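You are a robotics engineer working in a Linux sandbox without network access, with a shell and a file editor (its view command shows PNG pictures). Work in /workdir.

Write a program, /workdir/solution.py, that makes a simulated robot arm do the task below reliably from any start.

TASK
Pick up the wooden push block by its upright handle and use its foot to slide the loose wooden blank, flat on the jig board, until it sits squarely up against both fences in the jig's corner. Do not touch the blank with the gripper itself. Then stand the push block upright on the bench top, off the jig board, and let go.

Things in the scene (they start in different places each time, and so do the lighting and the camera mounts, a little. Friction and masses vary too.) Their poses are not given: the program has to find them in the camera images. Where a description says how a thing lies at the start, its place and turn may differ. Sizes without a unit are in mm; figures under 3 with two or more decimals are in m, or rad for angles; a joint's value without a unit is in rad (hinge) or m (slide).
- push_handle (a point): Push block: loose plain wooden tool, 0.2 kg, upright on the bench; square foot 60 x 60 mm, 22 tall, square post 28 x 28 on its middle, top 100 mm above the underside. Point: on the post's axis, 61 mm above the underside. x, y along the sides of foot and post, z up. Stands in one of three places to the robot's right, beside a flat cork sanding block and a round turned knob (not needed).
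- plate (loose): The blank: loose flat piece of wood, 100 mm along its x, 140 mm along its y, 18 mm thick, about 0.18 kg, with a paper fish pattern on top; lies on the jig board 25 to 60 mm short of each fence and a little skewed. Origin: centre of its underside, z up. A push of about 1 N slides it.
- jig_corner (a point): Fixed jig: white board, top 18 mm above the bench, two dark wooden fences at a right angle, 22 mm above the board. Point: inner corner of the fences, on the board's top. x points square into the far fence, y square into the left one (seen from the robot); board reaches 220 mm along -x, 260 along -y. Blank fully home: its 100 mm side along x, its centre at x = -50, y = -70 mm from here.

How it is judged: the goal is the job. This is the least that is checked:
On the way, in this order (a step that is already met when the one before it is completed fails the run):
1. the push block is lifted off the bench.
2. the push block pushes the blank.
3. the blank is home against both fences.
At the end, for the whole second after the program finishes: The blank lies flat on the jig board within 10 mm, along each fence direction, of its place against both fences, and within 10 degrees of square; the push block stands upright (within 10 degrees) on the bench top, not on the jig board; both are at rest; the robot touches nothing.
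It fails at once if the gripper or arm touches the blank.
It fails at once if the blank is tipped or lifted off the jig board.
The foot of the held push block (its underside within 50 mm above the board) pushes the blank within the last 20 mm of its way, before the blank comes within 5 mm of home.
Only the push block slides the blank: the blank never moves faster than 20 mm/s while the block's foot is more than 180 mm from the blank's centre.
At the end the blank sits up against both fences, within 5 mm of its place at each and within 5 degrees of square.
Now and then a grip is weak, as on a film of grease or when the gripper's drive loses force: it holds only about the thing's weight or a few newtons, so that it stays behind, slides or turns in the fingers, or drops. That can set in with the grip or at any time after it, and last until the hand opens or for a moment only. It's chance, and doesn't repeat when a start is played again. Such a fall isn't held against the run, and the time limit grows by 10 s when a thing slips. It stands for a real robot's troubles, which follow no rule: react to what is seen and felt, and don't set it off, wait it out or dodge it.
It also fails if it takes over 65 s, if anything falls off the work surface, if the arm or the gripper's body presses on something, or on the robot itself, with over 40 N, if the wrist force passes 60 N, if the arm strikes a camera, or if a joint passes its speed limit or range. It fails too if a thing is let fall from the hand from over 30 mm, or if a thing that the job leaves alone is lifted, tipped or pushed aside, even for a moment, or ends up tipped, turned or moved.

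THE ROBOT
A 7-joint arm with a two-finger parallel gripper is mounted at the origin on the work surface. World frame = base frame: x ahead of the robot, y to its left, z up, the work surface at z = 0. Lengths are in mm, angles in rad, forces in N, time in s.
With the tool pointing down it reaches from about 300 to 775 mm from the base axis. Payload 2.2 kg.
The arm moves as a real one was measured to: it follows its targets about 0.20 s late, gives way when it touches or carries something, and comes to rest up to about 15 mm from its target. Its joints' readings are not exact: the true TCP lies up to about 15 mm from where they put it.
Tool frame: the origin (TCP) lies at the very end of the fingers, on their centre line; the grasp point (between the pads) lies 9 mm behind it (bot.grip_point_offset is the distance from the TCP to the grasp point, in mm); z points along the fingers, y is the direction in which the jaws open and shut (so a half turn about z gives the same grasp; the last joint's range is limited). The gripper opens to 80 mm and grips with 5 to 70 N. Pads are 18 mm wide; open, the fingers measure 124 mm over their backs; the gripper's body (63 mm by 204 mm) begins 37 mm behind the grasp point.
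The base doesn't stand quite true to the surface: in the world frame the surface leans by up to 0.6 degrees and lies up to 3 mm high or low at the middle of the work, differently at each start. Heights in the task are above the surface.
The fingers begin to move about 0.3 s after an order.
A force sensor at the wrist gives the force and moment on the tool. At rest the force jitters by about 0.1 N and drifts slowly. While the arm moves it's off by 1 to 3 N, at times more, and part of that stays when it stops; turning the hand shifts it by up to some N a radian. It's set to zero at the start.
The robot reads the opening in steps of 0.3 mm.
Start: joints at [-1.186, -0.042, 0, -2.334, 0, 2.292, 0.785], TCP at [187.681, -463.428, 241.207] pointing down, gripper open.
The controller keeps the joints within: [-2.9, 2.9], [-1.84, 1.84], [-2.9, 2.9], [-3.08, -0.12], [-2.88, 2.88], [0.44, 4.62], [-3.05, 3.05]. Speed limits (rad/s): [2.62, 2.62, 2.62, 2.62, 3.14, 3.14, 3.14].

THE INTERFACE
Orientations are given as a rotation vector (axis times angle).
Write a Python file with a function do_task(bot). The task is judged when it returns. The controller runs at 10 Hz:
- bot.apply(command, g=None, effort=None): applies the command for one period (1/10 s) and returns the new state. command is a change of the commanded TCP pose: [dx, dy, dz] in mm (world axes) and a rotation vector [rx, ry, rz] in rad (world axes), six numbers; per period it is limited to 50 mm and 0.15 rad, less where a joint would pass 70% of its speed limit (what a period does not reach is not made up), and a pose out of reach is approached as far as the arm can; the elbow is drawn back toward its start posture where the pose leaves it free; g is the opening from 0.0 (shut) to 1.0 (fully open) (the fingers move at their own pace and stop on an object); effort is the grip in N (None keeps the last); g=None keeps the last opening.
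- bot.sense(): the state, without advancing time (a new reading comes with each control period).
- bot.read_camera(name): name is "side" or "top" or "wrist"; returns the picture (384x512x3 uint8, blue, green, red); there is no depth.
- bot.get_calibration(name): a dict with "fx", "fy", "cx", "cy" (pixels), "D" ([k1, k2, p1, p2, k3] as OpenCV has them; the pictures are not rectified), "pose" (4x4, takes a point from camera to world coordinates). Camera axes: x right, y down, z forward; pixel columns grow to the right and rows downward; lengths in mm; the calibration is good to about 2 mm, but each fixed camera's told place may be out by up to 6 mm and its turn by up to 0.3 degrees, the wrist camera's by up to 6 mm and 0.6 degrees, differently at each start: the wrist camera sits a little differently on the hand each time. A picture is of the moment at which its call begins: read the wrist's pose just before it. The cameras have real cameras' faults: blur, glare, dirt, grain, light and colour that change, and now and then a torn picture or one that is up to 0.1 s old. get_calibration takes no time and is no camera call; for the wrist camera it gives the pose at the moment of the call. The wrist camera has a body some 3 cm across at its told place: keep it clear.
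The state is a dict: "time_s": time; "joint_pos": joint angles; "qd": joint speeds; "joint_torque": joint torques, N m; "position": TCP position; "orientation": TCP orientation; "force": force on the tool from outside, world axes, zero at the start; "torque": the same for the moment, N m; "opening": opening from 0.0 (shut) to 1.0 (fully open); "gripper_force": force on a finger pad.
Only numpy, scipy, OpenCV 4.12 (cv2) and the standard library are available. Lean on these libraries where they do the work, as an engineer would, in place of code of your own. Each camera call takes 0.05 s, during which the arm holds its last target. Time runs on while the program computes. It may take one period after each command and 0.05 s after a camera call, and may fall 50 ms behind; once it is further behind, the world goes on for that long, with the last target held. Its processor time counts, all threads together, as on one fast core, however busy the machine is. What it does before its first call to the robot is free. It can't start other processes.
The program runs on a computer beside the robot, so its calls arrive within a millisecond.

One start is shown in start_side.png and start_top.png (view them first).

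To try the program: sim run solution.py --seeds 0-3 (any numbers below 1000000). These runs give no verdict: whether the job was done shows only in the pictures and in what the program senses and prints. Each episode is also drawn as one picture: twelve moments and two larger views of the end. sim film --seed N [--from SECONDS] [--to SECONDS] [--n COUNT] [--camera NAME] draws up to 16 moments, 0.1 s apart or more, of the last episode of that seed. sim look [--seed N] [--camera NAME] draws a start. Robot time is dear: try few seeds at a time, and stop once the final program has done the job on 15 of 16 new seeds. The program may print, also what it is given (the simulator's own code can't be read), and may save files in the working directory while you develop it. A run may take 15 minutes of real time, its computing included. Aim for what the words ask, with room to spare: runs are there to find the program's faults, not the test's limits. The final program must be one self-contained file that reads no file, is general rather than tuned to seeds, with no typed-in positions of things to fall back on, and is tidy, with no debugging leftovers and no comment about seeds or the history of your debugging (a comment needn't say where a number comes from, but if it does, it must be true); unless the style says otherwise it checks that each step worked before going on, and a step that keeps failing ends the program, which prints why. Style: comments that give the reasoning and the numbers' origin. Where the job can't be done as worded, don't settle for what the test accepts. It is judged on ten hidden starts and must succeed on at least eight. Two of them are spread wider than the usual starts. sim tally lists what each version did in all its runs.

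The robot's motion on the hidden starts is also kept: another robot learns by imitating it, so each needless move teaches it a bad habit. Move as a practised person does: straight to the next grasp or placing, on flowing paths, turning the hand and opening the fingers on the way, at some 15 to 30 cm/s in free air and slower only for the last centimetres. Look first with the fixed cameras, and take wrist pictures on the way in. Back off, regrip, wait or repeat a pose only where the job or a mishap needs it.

View /workdir/start_side.png

View /workdir/start_top.png

```bash
cd /workdir; ls -la; sim --help; nproc; python3 -c "import cv2,scipy;print(cv2.__version__,scipy.__version__)"
```

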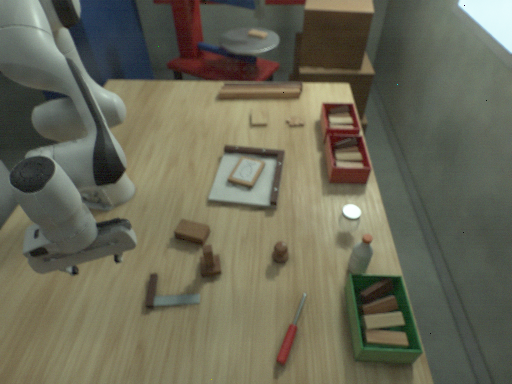

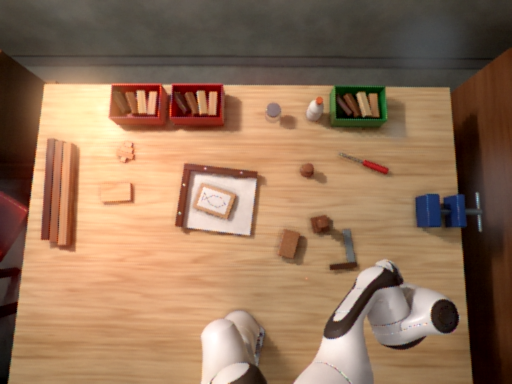

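```text
total 560
drwxr-xr-x  3 agent agent   4096 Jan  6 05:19 .
drwxr-xr-x 23 root  root    4096 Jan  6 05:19 ..
drwxr-xr-x  2 agent agent   4096 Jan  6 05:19 pics
-rw-r--r--  1 agent agent 317118 Jan  1  1970 start_side.png
-rw-r--r--  1 agent agent 239378 Jan  1  1970 start_top.png
usage: sim [-h] {run,look,film,tally} ...

positional arguments:
  {run,look,film,tally}

options:
  -h, --help            show this help message and exit
4
4.12.0 1.16.1
```

```bash
cd /workdir; sim run --help; sim look --help; sim film --help; sim tally; ls pics; python3 -c "
import cv2
a=cv2.imread('start_top.png')[140:290,160:380];b=cv2.imread('start_side.png')[135:315,130:310]
cv2.imwrite('pics/z.png',cv2.resize(a,None,fx=5,fy=5,interpolation=cv2.INTER_CUBIC));cv2.imwrite('pics/z2.png',cv2.resize(b,None,fx=5,fy=5,interpolation=cv2.INTER_CUBIC))"
```

View /workdir/pics/z.png

View /workdir/pics/z2.png

```text
usage: sim run [-h] [--seeds SEEDS] [--film] program

positional arguments:
  program

options:
  -h, --help     show this help message and exit
  --seeds SEEDS
  --film
usage: sim look [-h] [--seed SEED] [--camera CAMERA]

options:
  -h, --help       show this help message and exit
  --seed SEED
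  --camera CAMERA
usage: sim film [-h] [--seed SEED] [--from START] [--to STOP] [--n N]
                [--camera CAMERA]

options:
  -h, --help       show this help message and exit
  --seed SEED
  --from START
  --to STOP
  --n N
  --camera CAMERA
no runs yet
```

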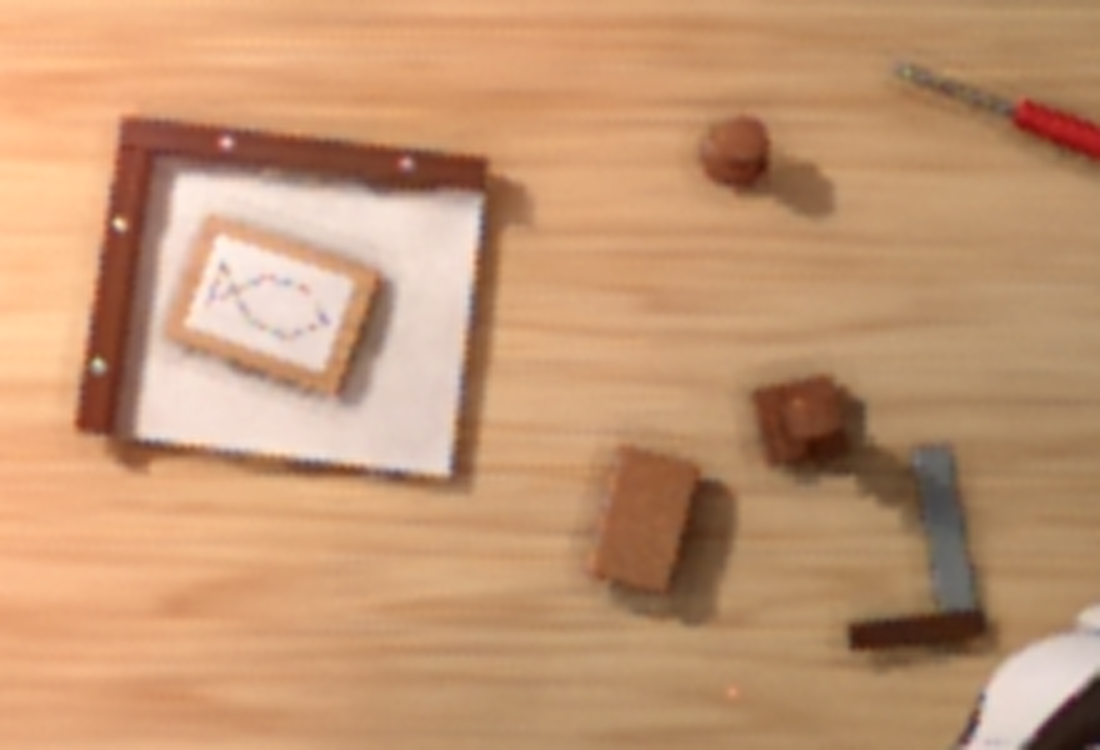

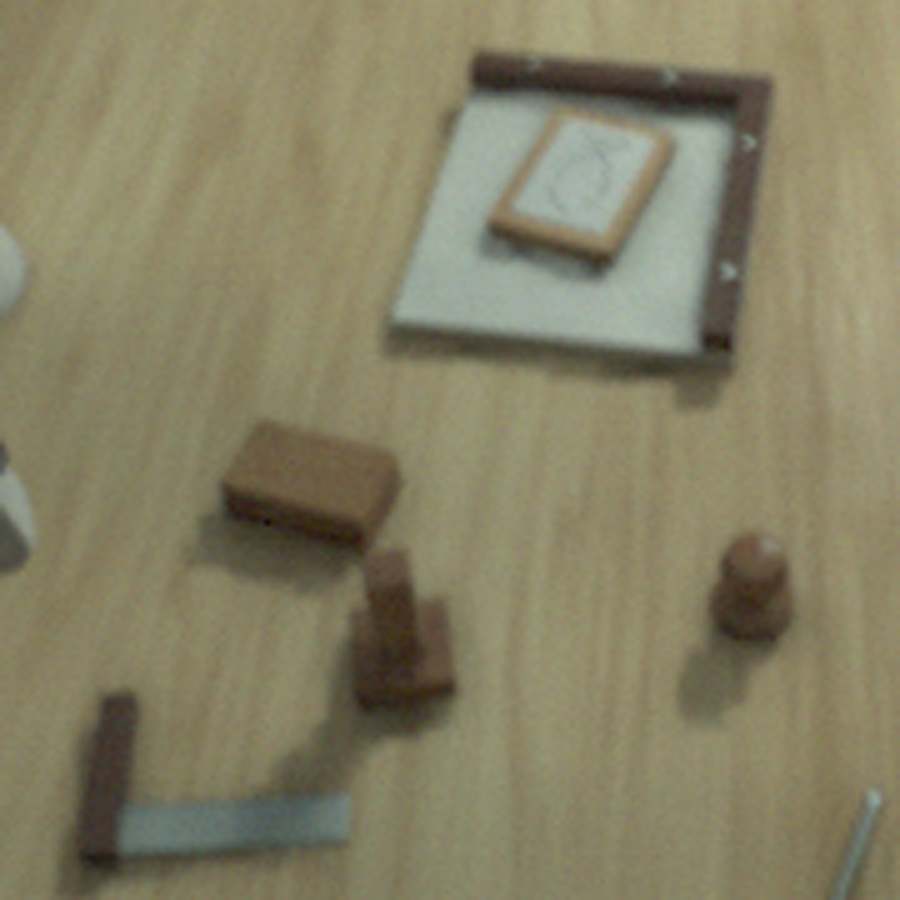

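```bash
cd /workdir; mkdir -p data; cat > cap.py <<'E'
import numpy as np,pickle,time,os
def do_task(bot):
    d={}
    s=bot.sense(); d['s']=s
    for n in ('top','side','wrist'):
        d[n]=[bot.read_camera(n) for _ in range(3)]; d['c'+n]=bot.get_calibration(n)
    k=len(os.listdir('/workdir/data'))
    pickle.dump(d,open('/workdir/data/c%d.pkl'%time.time_ns(),'wb'))
    np.set_printoptions(precision=4,suppress=True)
    print(s)
    for n in ('top','side','wrist'): print(n,d['c'+n])
E
time sim run cap.py --seeds 0-1; sim look --seed 2; sim look --seed 3 --camera top; ls data pics
```

```text
seed 0: ran (1.75 s)
  peaks (forces smoothed over 0.04 s; joint_speed as a share of its limit): {'wrist_N': 0.04, 'joint_speed': 0.0}
  printed:
    {'time_s': 0.0, 'joint_pos': array([-1.1861, -0.0414,  0.0002, -2.3337, -0.    ,  2.2923,  0.7854]), 'qd': array([-0.0009, -0.0006, -0.0006, -0.0006,  0.0001,  0.0017,  0.0004]), 'joint_torque': array([ -0.0802, -26.4188,  -0.1046,  20.7342,   0.4709,   2.2512,
            -0.0066]), 'position': array([ 187.788 , -463.5813,  241.2613]), 'orientation': array([ 2.6052, -1.7556,  0.0001]), 'force': array([0., 0., 0.]), 'torque': array([-0.0016, -0.0011, -0.0025]), 'gripper_force': 0.0, 'opening': 0.9998385093167702}
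    top {'fx': 313.264, 'fy': 312.904, 'cx': 255.836, 'cy': 190.708, 'D': array([-0.0539,  0.0591, -0.0008,  0.0007, -0.0192]), 'pose': array([[  -0.0073,   -0.984 ,    0.178 ,  327.987 ],
           [  -1.    ,    0.0079,    0.0024,  -75.9814],
           [  -0.0038,   -0.178 ,   -0.984 , 1201.4599],
           [   0.    ,    0.    ,    0.    ,    1.    ]])}
    side {'fx': 342.26, 'fy': 342.26, 'cx': 254.62800000000001, 'cy': 191.772, 'D': array([0., 0., 0., 0., 0.]), 'pose': array([[   0.9969,    0.06  ,   -0.0504,  589.2087],
           [   0.0781,   -0.7113,    0.6986, -864.636 ],
           [   0.0061,   -0.7003,   -0.7138,  888.3691],
           [   0.    ,    0.    ,    0.    ,    1.    ]])}
    wrist {'fx': 345.92, 'fy': 345.76, 'cx': 256.3, 'cy': 191.82, 'D': array([-0.028 ,  0.0185,  0.    ,  0.    ,  0.    ]), 'pose': array([[  -0.9274,   -0.3554,   -0.1165,  215.6861],
           [  -0.374 ,    0.8814,    0.2887, -523.9137],
           [   0.0001,    0.3113,   -0.9503,  333.1572],
           [   0.    ,    0.    ,    0.    ,    1.    ]])}
seed 1: ran (1.75 s)
  peaks (forces smoothed over 0.04 s; joint_speed as a share of its limit): {'wrist_N': 0.06, 'joint_speed': 0.0}
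  printed:
    {'time_s': 0.0, 'joint_pos': array([-1.1861, -0.0414,  0.0001, -2.3337,  0.    ,  2.2924,  0.7854]), 'qd': array([-0.0008, -0.0003,  0.0009,  0.0002,  0.0003,  0.0007,  0.0006]), 'joint_torque': array([  0.1937, -26.456 ,   0.1866,  20.7318,   0.4853,   2.2541,
            -0.0077]), 'position': array([ 187.7626, -463.5937,  241.2428]), 'orientation': array([ 2.6052, -1.7556,  0.0001]), 'force': array([0., 0., 0.]), 'torque': array([ 0.0024, -0.0056,  0.0017]), 'gripper_force': 0.0, 'opening': 0.9998385093167702}
    top {'fx': 313.264, 'fy': 312.904, 'cx': 255.836, 'cy': 190.708, 'D': array([-0.0539,  0.0591, -0.0008,  0.0007, -0.0192]), 'pose': array([[  -0.0199,   -0.9838,    0.1783,  320.3853],
           [  -0.9998,    0.0202,    0.0002,  -58.0522],
           [  -0.0038,   -0.1783,   -0.984 , 1221.4706],
           [   0.    ,    0.    ,    0.    ,    1.    ]])}
    side {'fx': 342.26, 'fy': 342.26, 'cx': 254.62800000000001, 'cy': 191.772, 'D': array([0., 0., 0., 0., 0.]), 'pose': array([[   0.9982,    0.0187,   -0.0568,  596.1137],
           [   0.0526,   -0.7259,    0.6858, -844.8541],
           [  -0.0284,   -0.6875,   -0.7256,  904.3115],
           [   0.    ,    0.    ,    0.    ,    1.    ]])}
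    wrist {'fx': 345.92, 'fy': 345.76, 'cx': 256.3, 'cy': 191.82, 'D': array([-0.028 ,  0.0185,  0.    ,  0.    ,  0.    ]), 'pose': array([[  -0.9275,   -0.3553,   -0.1165,  215.663 ],
           [  -0.3739,    0.8814,    0.2887, -523.9231],
           [   0.0001,    0.3113,   -0.9503,  333.1616],
           [   0.    ,    0.    ,    0.    ,    1.    ]])}
2 run
picture: /workdir/pics/look_1.png
picture: /workdir/pics/look_2.png
data:
c1799212877892674230.pkl
c1799212877894175804.pkl

pics:
look_1.png
look_2.png
z.png
z2.png

real	0m5.412s
user	0m0.023s
sys	0m0.018s
```

```bash
cd /workdir; sed -i '/print/d' cap.py; rm data/*; sim run cap.py --seeds 0-7 >/dev/null; sim run cap.py --seeds 8-15 > /dev/null; ls data; cat > mont.py <<'E'
import pickle,glob,cv2,numpy as np
D=[pickle.load(open(f,'rb')) for f in sorted(glob.glob('data/c*.pkl'))]
for n,sl in (('top',np.s_[90:330,110:430]),('side',np.s_[110:350,90:410])):
    T=[cv2.resize(d[n][0][sl],None,fx=1.5,fy=1.5,interpolation=cv2.INTER_CUBIC) for d in D]
    cv2.imwrite('pics/m_%s.png'%n,np.vstack([np.hstack(T[i:i+4]) for i in range(0,16,4)]))
cv2.imwrite('pics/m_w.png',np.vstack([np.hstack([d['wrist'][0] for d in D[i:i+2]]) for i in (0,2)]))
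E
python3 mont.py
```

View /workdir/pics/m_top.png

View /workdir/pics/m_side.png

View /workdir/pics/m_w.png

```text
c1799212896384922731.pkl
c1799212896457304262.pkl
c1799212899374102325.pkl
c1799212900154222551.pkl
c1799212903373923363.pkl
c1799212904411574659.pkl
c1799212906372854122.pkl
c1799212907640320380.pkl
c1799212915486877271.pkl
c1799212915967805097.pkl
c1799212916118645466.pkl
c1799212916955940490.pkl
c1799212922516540460.pkl
c1799212922689935788.pkl
c1799212923387774263.pkl
c1799212924396016181.pkl
```

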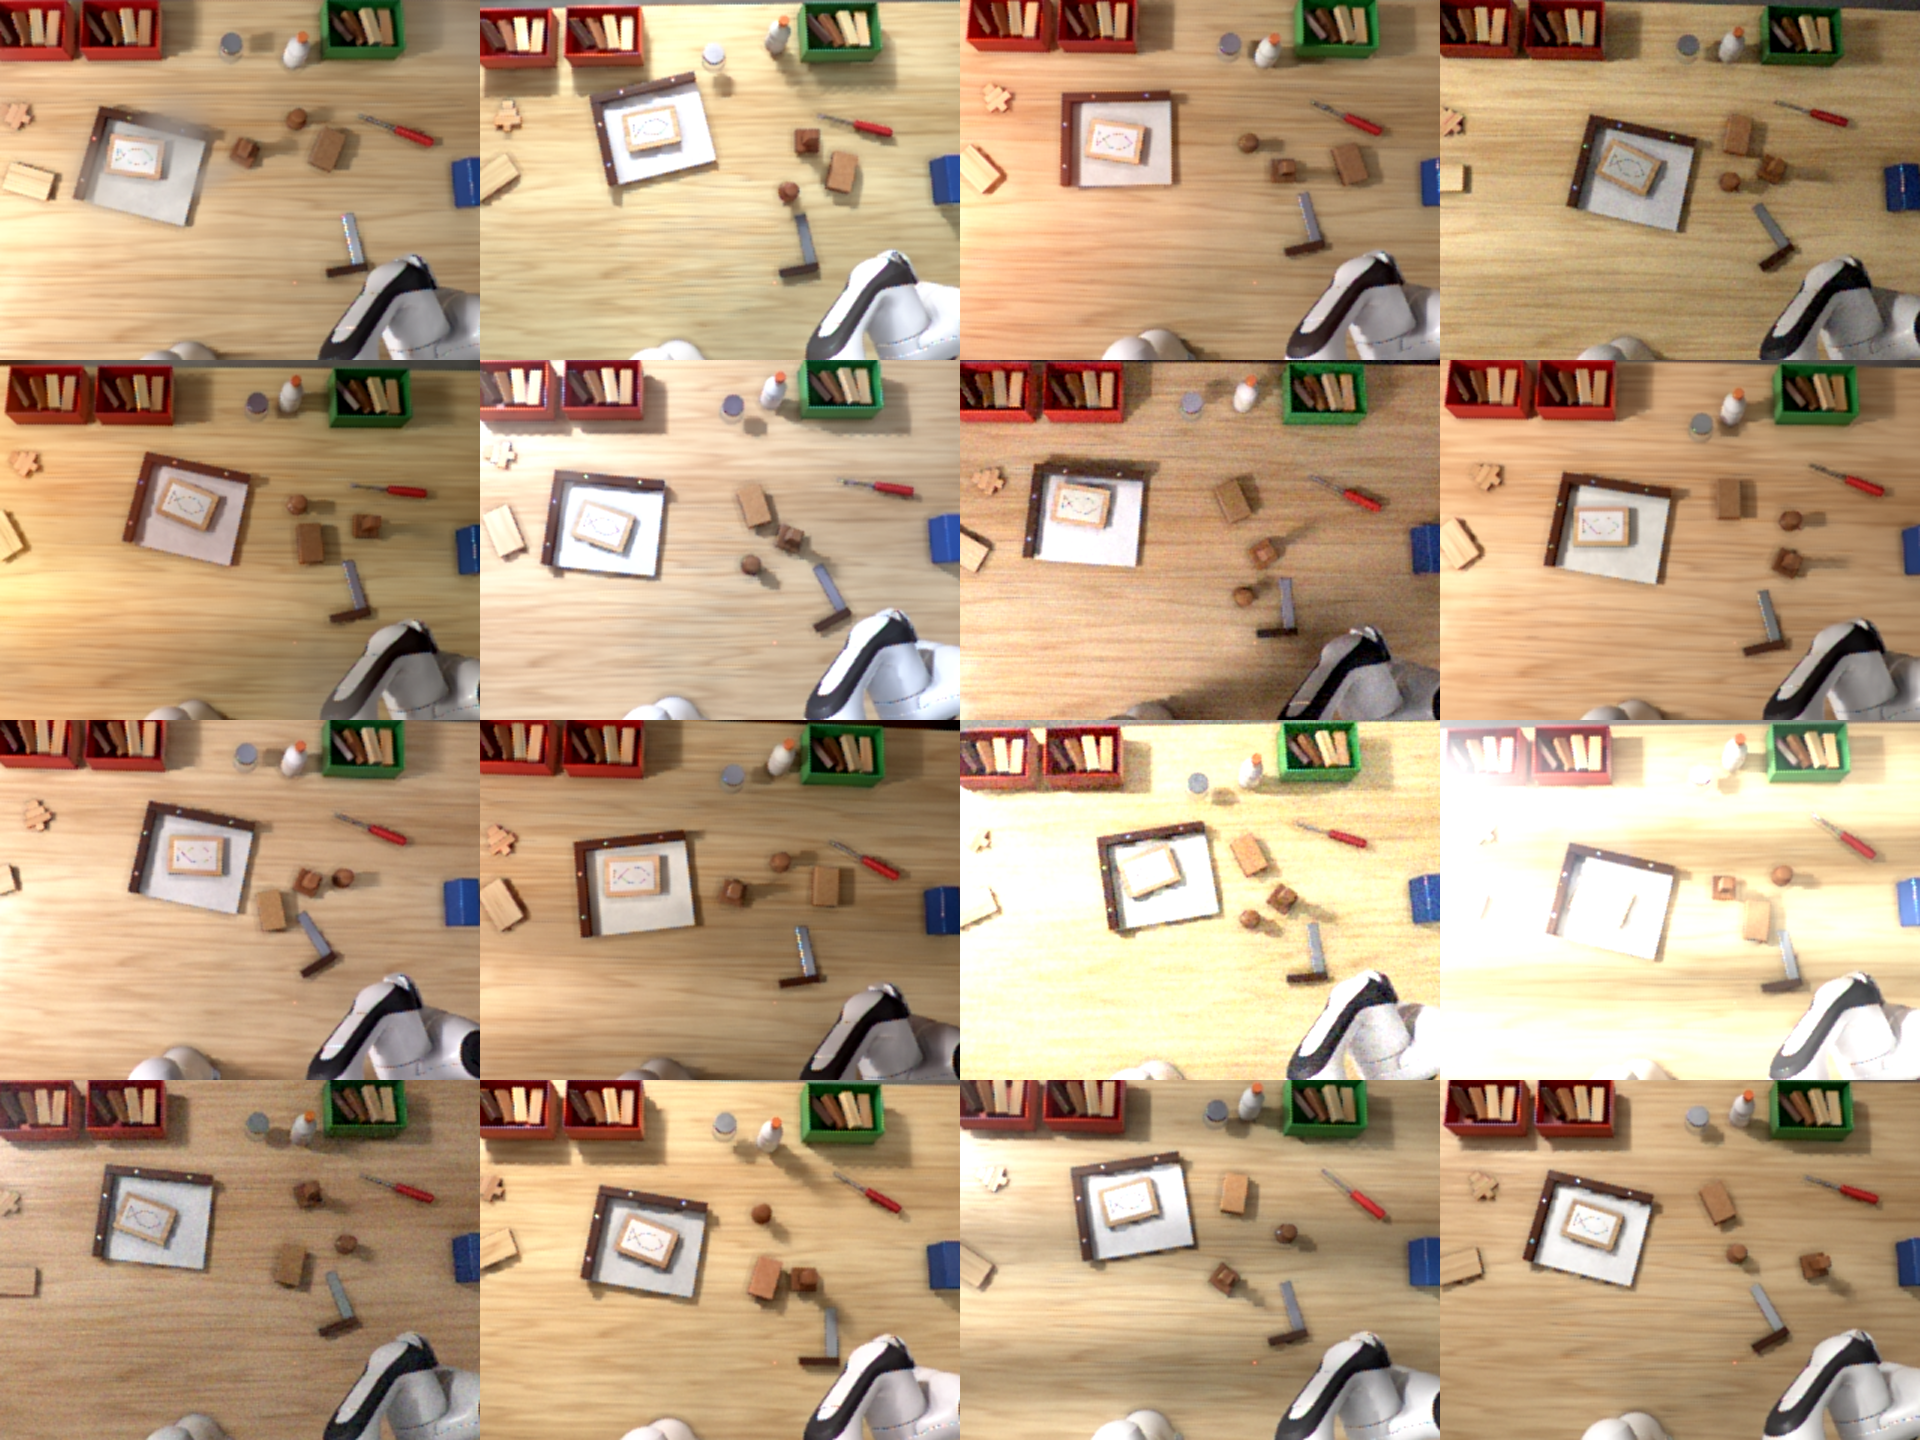

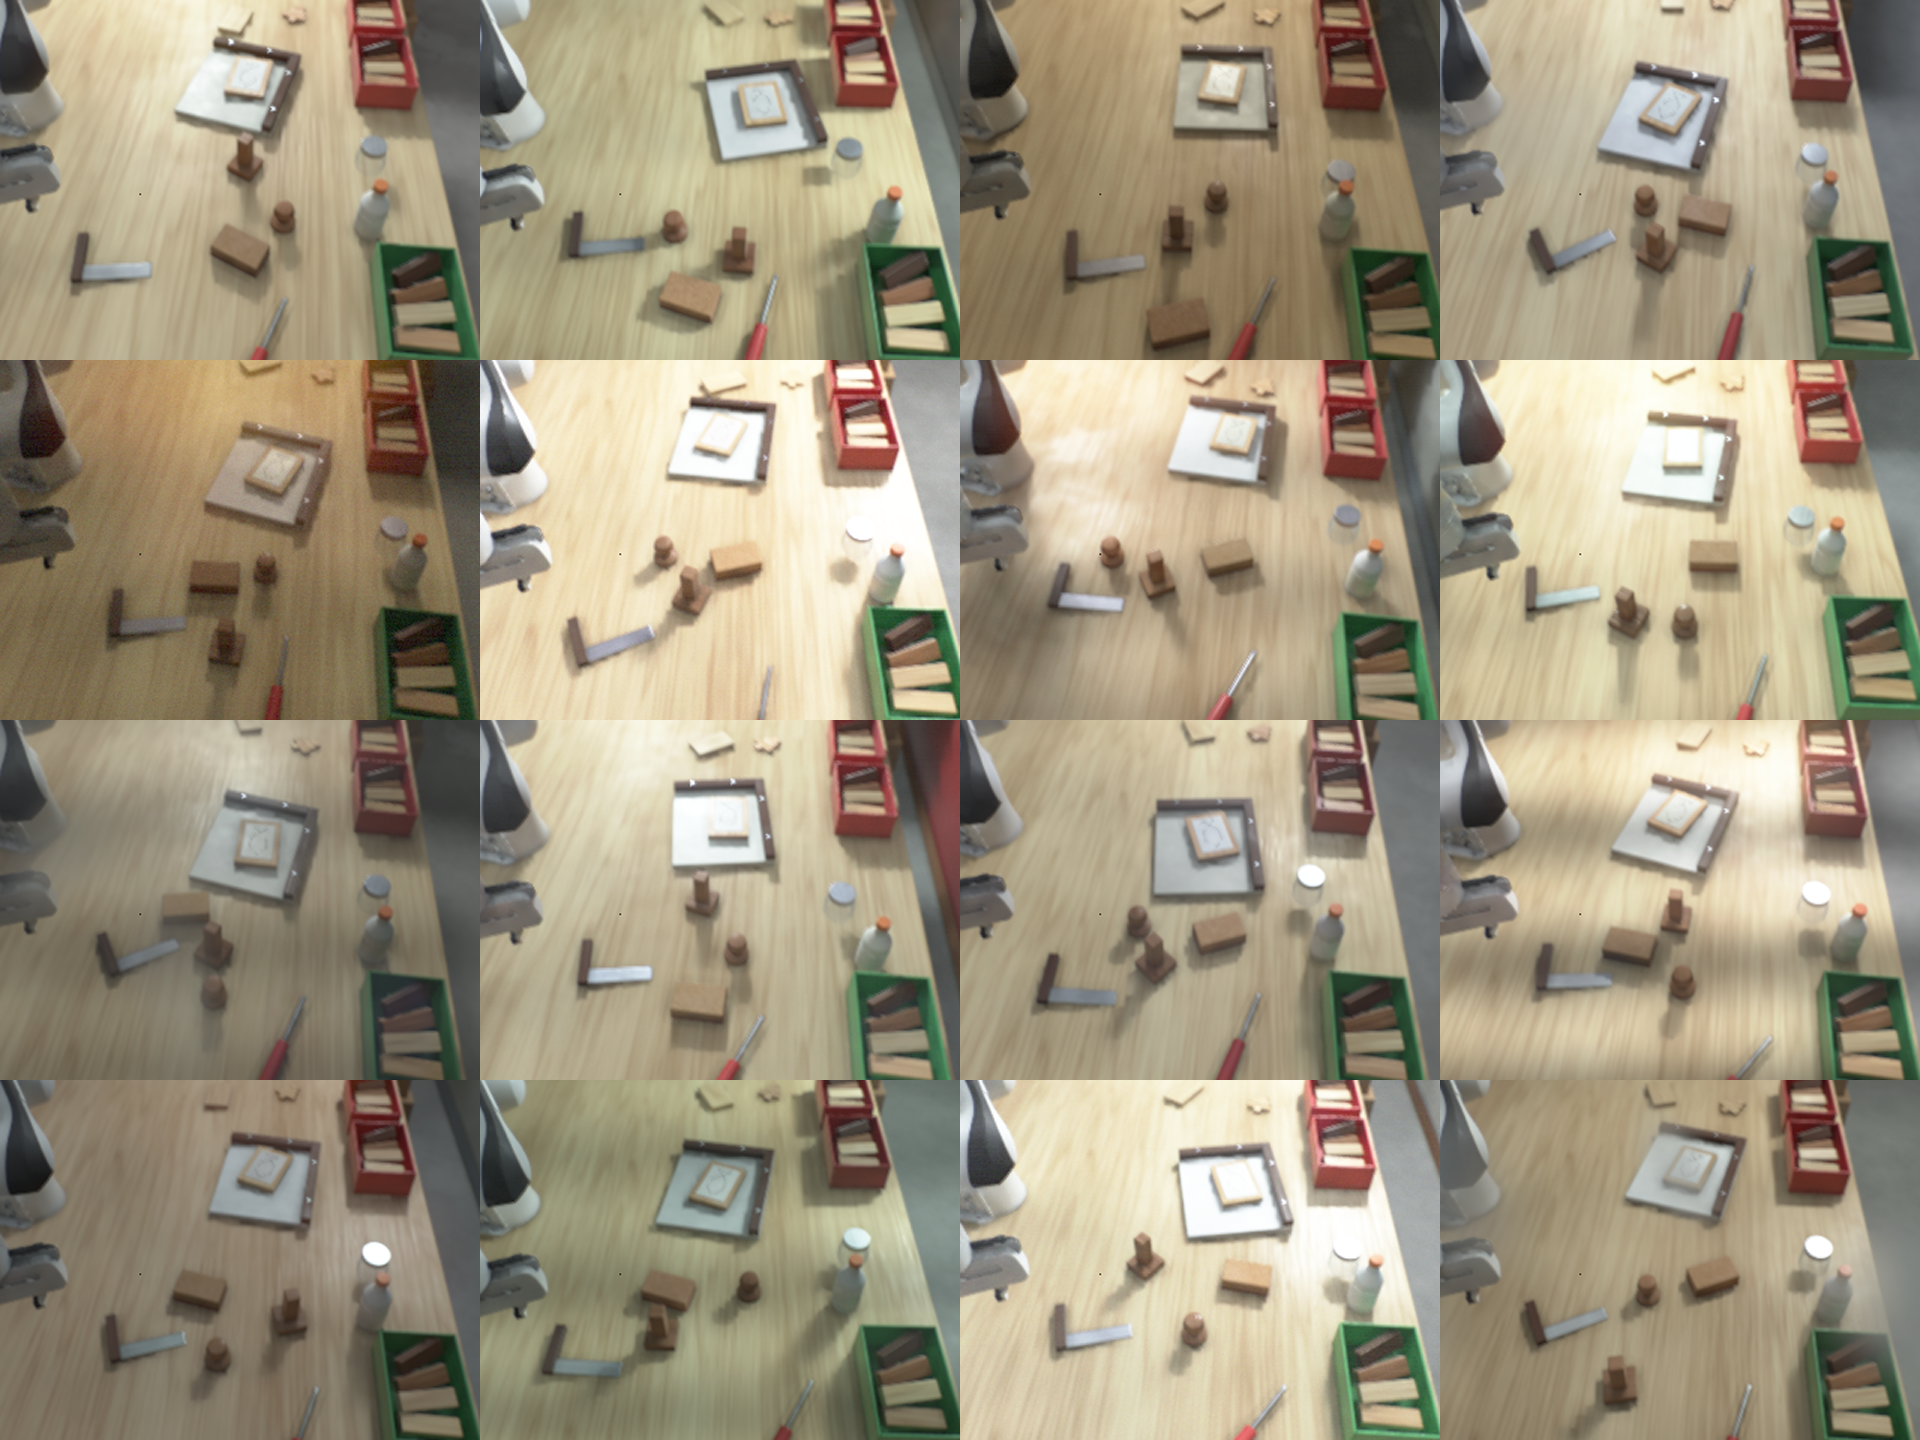

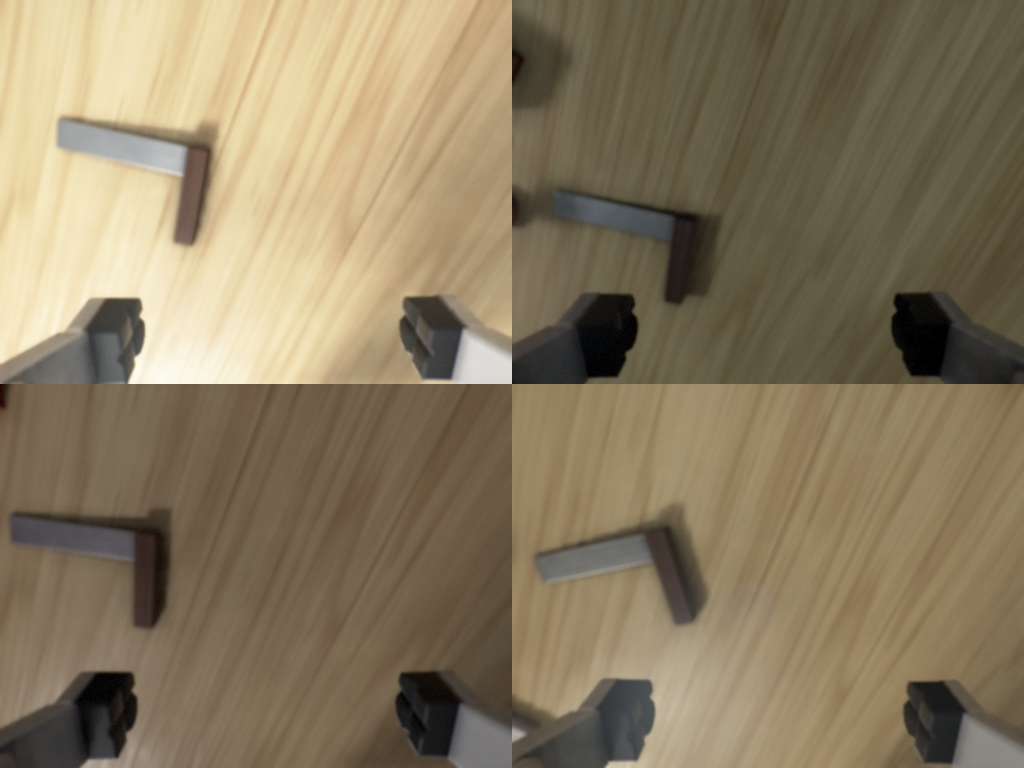

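```bash
cd /workdir; cat > ex.py <<'E'
import pickle,glob,cv2,numpy as np
D=[pickle.load(open(f,'rb')) for f in sorted(glob.glob('data/c*.pkl'))]
def rect(img,c,z,x0,x1,y0,y1,s):
    X,Y=np.meshgrid(np.arange(x1,x0,-s),np.arange(y1,y0,-s),indexing='ij')
    P=np.stack([X,Y,0*X+z],-1).reshape(-1,3).astype(float)
    T=np.linalg.inv(c['pose']);K=np.array([[c['fx'],0,c['cx']],[0,c['fy'],c['cy']],[0,0,1]])
    uv=cv2.projectPoints(P,cv2.Rodrigues(T[:3,:3])[0],T[:3,3],K,c['D'])[0].reshape(X.shape+(2,)).astype('f4')
    return cv2.remap(img,uv,None,cv2.INTER_CUBIC)
if __name__=='__main__':
    d=D[2]
    cv2.imwrite('pics/z.png',np.hstack([rect(np.mean(d[n],0).astype('u1'),d['c'+n],40,380,780,-100,300,.5) for n in('top','side')]))
    rows=[]
    for i in (0,4,6,8,10,11):
        r=[]
        for n,sl in (('top',np.s_[120:300,150:390]),('side',np.s_[130:310,130:370])):
            im=cv2.GaussianBlur(np.mean(D[i][n],0).astype('f4'),(0,0),.7);L=np.log(im+8)
            B=np.log(cv2.medianBlur(im.astype('u1'),51)+8.)
            E=(L-B)[sl]
            r+=[np.clip(128+500*(E[...,2]-E[...,1]),0,255),np.clip(128+250*(E[...,2]-E[...,0]),0,255),np.clip(128-150*E[...,1],0,255)]
        rows.append(np.hstack(r))
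    cv2.imwrite('pics/z2.png',cv2.resize(np.vstack(rows),None,fx=1.3,fy=1.3))
E
python3 ex.py
```

View /workdir/pics/z.png

View /workdir/pics/z2.png

```text
[ WARN:0@0.929] global loadsave.cpp:1063 imwrite_ Unsupported depth image for selected encoder is fallbacked to CV_8U.
```

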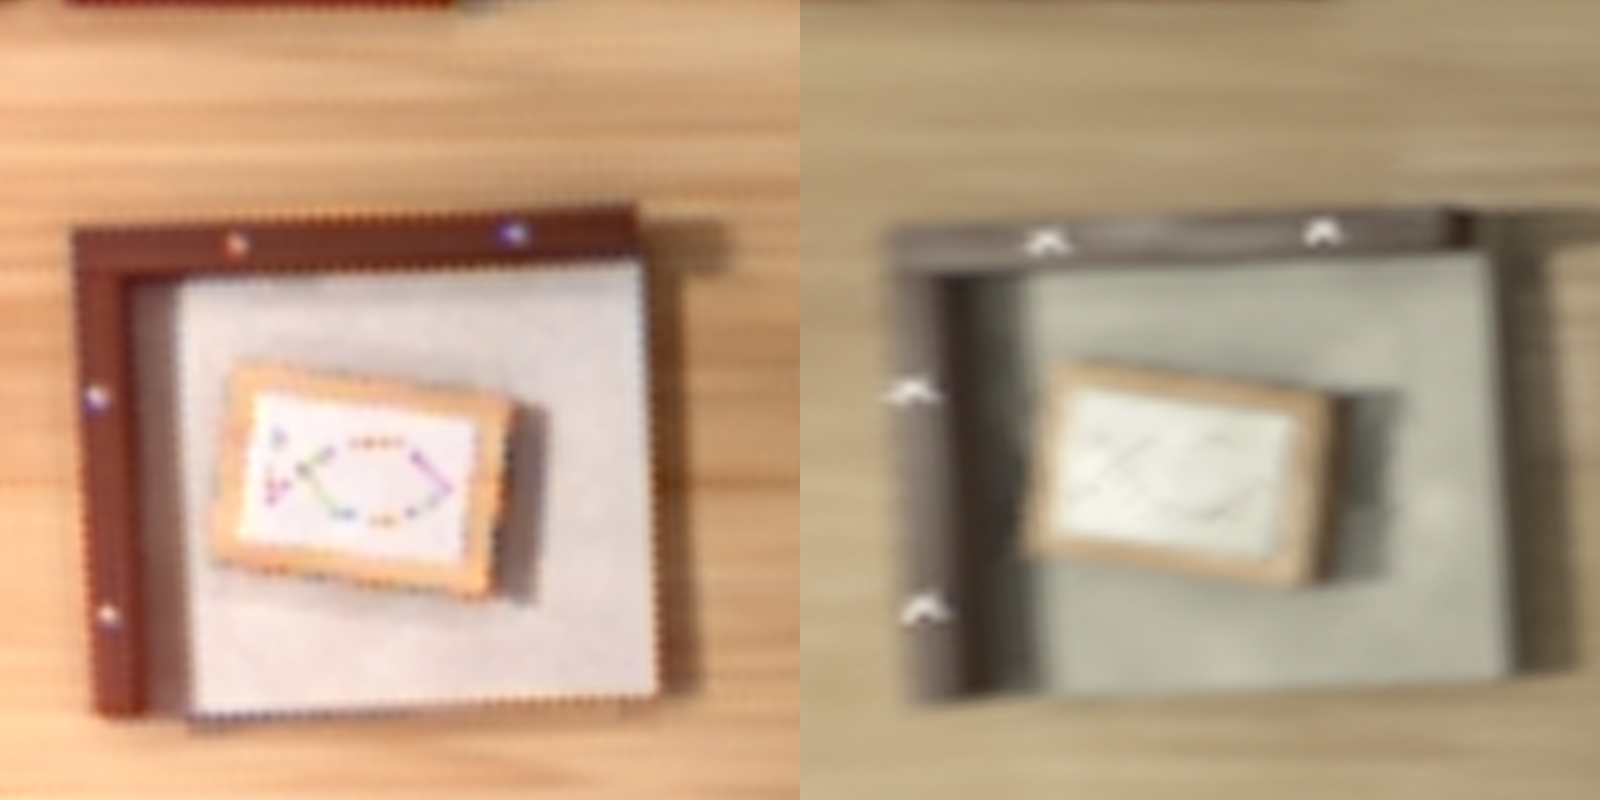

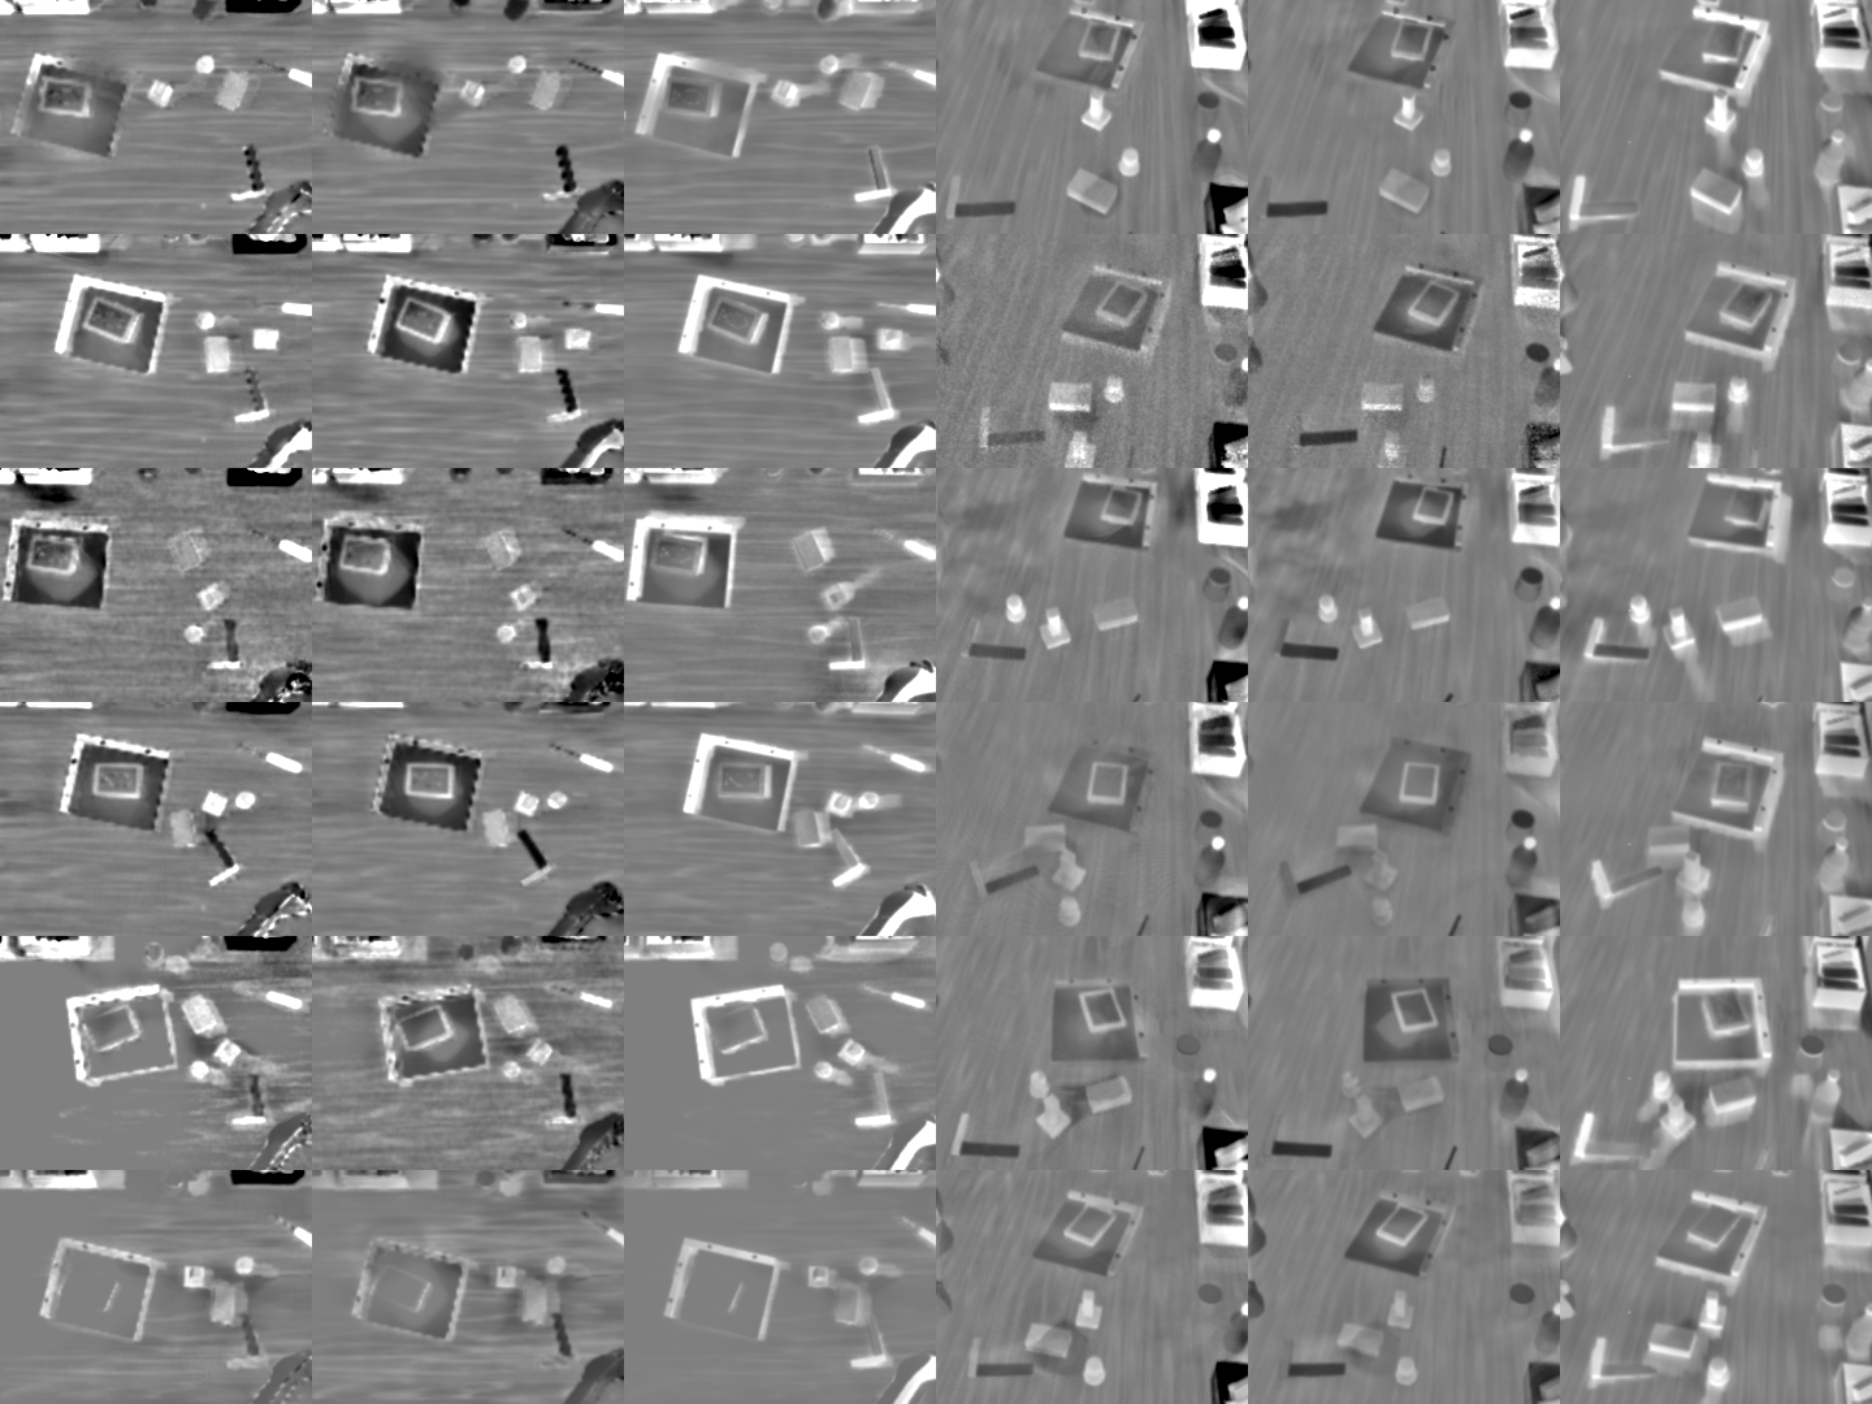

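```bash
cd /workdir; cat > vis.py <<'E'
import cv2
import numpy as np
from scipy.spatial.transform import Rotation

cv2.setNumThreads(1)

# ---------------------------------------------------------------- geometry (mm)
# From the task's description.
FOOT_HALF, FOOT_TALL, POST_HALF, BLOCK_TALL = 30.0, 22.0, 14.0, 100.0
BLANK_HALF, BLANK_THICK = np.array([50.0, 70.0]), 18.0
BOARD_X, BOARD_Y, BOARD_TOP, FENCE_TALL = 220.0, 260.0, 18.0, 22.0
# Measured in the camera pictures.
FENCE_WIDE = 24.0
PAPER_HALF = np.array([38.0, 56.0])

# Each thing is a list of boxes (low corner, high corner) in its own frame.
BLOCK = np.array([[[-FOOT_HALF, -FOOT_HALF, 0], [FOOT_HALF, FOOT_HALF, FOOT_TALL]],
                  [[-POST_HALF, -POST_HALF, FOOT_TALL], [POST_HALF, POST_HALF, BLOCK_TALL]]])
BLANK = np.array([[[*-BLANK_HALF, 0], [*BLANK_HALF, BLANK_THICK]]])
FENCES = np.array([[[0, -BOARD_Y, 0], [FENCE_WIDE, FENCE_WIDE, FENCE_TALL]],
                   [[-BOARD_X, 0, 0], [FENCE_WIDE, FENCE_WIDE, FENCE_TALL]]])
BOARD = np.array([[[-BOARD_X, -BOARD_Y, -BOARD_TOP], [FENCE_WIDE, FENCE_WIDE, 0]]])


def pose(x=0.0, y=0.0, z=0.0, yaw=0.0):
    c, s = np.cos(yaw), np.sin(yaw)
    return np.array([[c, -s, 0, x], [s, c, 0, y], [0, 0, 1, z], [0, 0, 0, 1.0]])


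def rigid(position, rotvec):
    T = np.eye(4)
    T[:3, :3], T[:3, 3] = Rotation.from_rotvec(rotvec).as_matrix(), position
    return T


inv = np.linalg.inv
norm = np.linalg.norm


def carry(T, points):
    return np.asarray(points, float) @ T[:3, :3].T + T[:3, 3]


def yaw_of(T):
    return np.arctan2(T[1, 0], T[0, 0])


def tilt_of(T):
    return np.arccos(np.clip(T[2, 2], -1, 1))


def wrap(angle, period=2 * np.pi):
    return (angle + period / 2) % period - period / 2


def grid(*axes):
    return np.stack(np.meshgrid(*axes, indexing="ij"), -1).reshape(-1, len(axes))


def span(half, step):
    return np.arange(-half, half + step / 2, step)


def ray_hits(eye, points, T, boxes, short=0.0):
    """Which sight lines from eye to points pass through the boxes posed at T, more than
    `short` mm before they end."""
    Ti = inv(T)
    o = carry(Ti, eye)
    d = carry(Ti, points) - o
    d[np.abs(d) < 1e-9] = 1e-9
    t = (boxes[:, :, None, :] - o) / d
    near, far = t.min(1).max(-1), t.max(1).min(-1)
    return ((near < far) & (far > 0) & (near < 1 - short / norm(d, axis=1))).any(0)


# ---------------------------------------------------------------- pictures
# Weights on log (blue, green, red). Ratios of colours don't change in a shadow.
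DARK = np.array([-0.2, -0.5, -0.3])
RED = np.array([0.0, -1.0, 1.0])
WARM = np.array([-1.0, 0.3, 0.7])
BROWN = 2.5 * RED + 0.5 * DARK


class View:
    """A picture in log colours, with the camera's model at that moment."""

    def __init__(self, picture, calibration, blur=0.8):
        self.picture = picture
        self.log = np.log(cv2.GaussianBlur(np.float32(picture), (0, 0), blur) + 8)
        self.f = np.array([calibration["fx"], calibration["fy"]])
        self.c = np.array([calibration["cx"], calibration["cy"]])
        self.D = np.asarray(calibration["D"], float)
        self.pose = np.array(calibration["pose"], float)
        self.eye = self.pose[:3, 3]
        self.screens = []       # (pose, boxes) of what always stands in this camera's way

    def project(self, points):
        """Pixels of world points, in OpenCV's lens model (cv2.projectPoints also works out a
        Jacobian, which is too slow for the searches). NaN well outside the picture."""
        p = (points - self.eye.astype(points.dtype)) @ self.pose[:3, :3].astype(points.dtype)
        depth = np.maximum(p[..., 2], 1e-3)
        x, y = np.clip(p[..., 0] / depth, -1.2, 1.2), np.clip(p[..., 1] / depth, -1.2, 1.2)
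        k1, k2, p1, p2, k3 = map(float, self.D)
        r2 = np.minimum(x * x + y * y, 1.3)
        k = 1 + r2 * (k1 + r2 * (k2 + r2 * k3))
        u = x * k + 2 * p1 * x * y + p2 * (r2 + 2 * x * x)
        v = y * k + 2 * p2 * x * y + p1 * (r2 + 2 * y * y)
        return np.stack([u * float(self.f[0]) + float(self.c[0]),
                         v * float(self.f[1]) + float(self.c[1])], -1)

    def unproject(self, uv, depth):
        """World points at the given depths; the lens is left out, as it cancels in differences."""
        return carry(self.pose, np.c_[(uv - self.c) / self.f, np.ones(len(uv))] * depth[:, None])

    def holds(self, uv, margin=3):
        size = np.array(self.log.shape[1::-1])
        return ((uv > margin) & (uv < size - 1 - margin)).all(-1)

    def feature(self, weights):
        return cv2.transform(self.log, np.float32(weights)[None])


def sample(image, uv):
    return cv2.remap(image, np.float32(uv), None, cv2.INTER_LINEAR, borderMode=cv2.BORDER_REPLICATE)


# ---------------------------------------------------------------- outlines
class Part:
    """Boxes of one colour, which is higher in `feature` than what lies around them, by about
    `contrast` or more. Their edges are cut into pieces of about `step` mm."""

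    def __init__(self, boxes, feature, contrast, step, inset=None, creases=0.0):
        self.boxes, self.feature, self.contrast, self.creases = boxes, feature, contrast, creases
        points, along, outward = [], [], []
        for low, high in boxes:
            for axis in range(3):
                a, b = [k for k in range(3) if k != axis]
                count = max(1, round((high[axis] - low[axis]) / step))
                for side_a, side_b, k in grid([0, 1], [0, 1], np.arange(count)):
                    p, out = np.zeros(3), np.zeros(3)
                    p[axis] = low[axis] + (k + 0.5) / count * (high[axis] - low[axis])
                    p[a], p[b] = (low, high)[side_a][a], (low, high)[side_b][b]
                    out[a], out[b] = 2 * side_a - 1, 2 * side_b - 1
                    points.append(p)
                    along.append(np.eye(3)[axis] * (high[axis] - low[axis]) / count)
                    outward.append(out)
        self.points, self.along, self.outward = map(np.array, (points, along, outward))
        self.inset = inset


def edges(view, part, T, screens=()):
    """The pieces of the part's outline that the view shows: their middles and directions in
    the part's frame, their normals in the picture (pointing off the part), and whether
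    each is on the outline or a crease between two faces."""
    P = carry(T, part.points)
    uv = view.project(P)
    seen = view.holds(uv) & ~ray_hits(view.eye, P, T, part.boxes, 0.7)
    P, uv, points, along = P[seen], uv[seen], part.points[seen], part.along[seen]
    tangent = view.project(carry(T, points + 0.1 * along)) - uv
    length = norm(tangent, axis=1)
    normal = tangent[:, ::-1] * [1, -1] / np.maximum(length, 1e-9)[:, None]
    depth = (P - view.eye) @ view.pose[:3, 2]
    aside = view.unproject(uv + normal, depth) - view.unproject(uv, depth)
    aside /= np.maximum(norm(aside, axis=1, keepdims=True), 1e-9)
    plus, minus = (ray_hits(view.eye, P + s * 0.7 * aside, T, part.boxes, -1e4) for s in (1, -1))
    normal[plus & ~minus] *= -1
    outline = plus != minus
    keep = (outline | (part.creases > 0)) & (length > 0.1)
    for Ts, boxes in [*view.screens, *screens]:
        for s in (3, -3):
            keep &= ~ray_hits(view.eye, P + s * aside, Ts, boxes, 4.0)
    return points[keep], along[keep], normal[keep], outline[keep]
E
```

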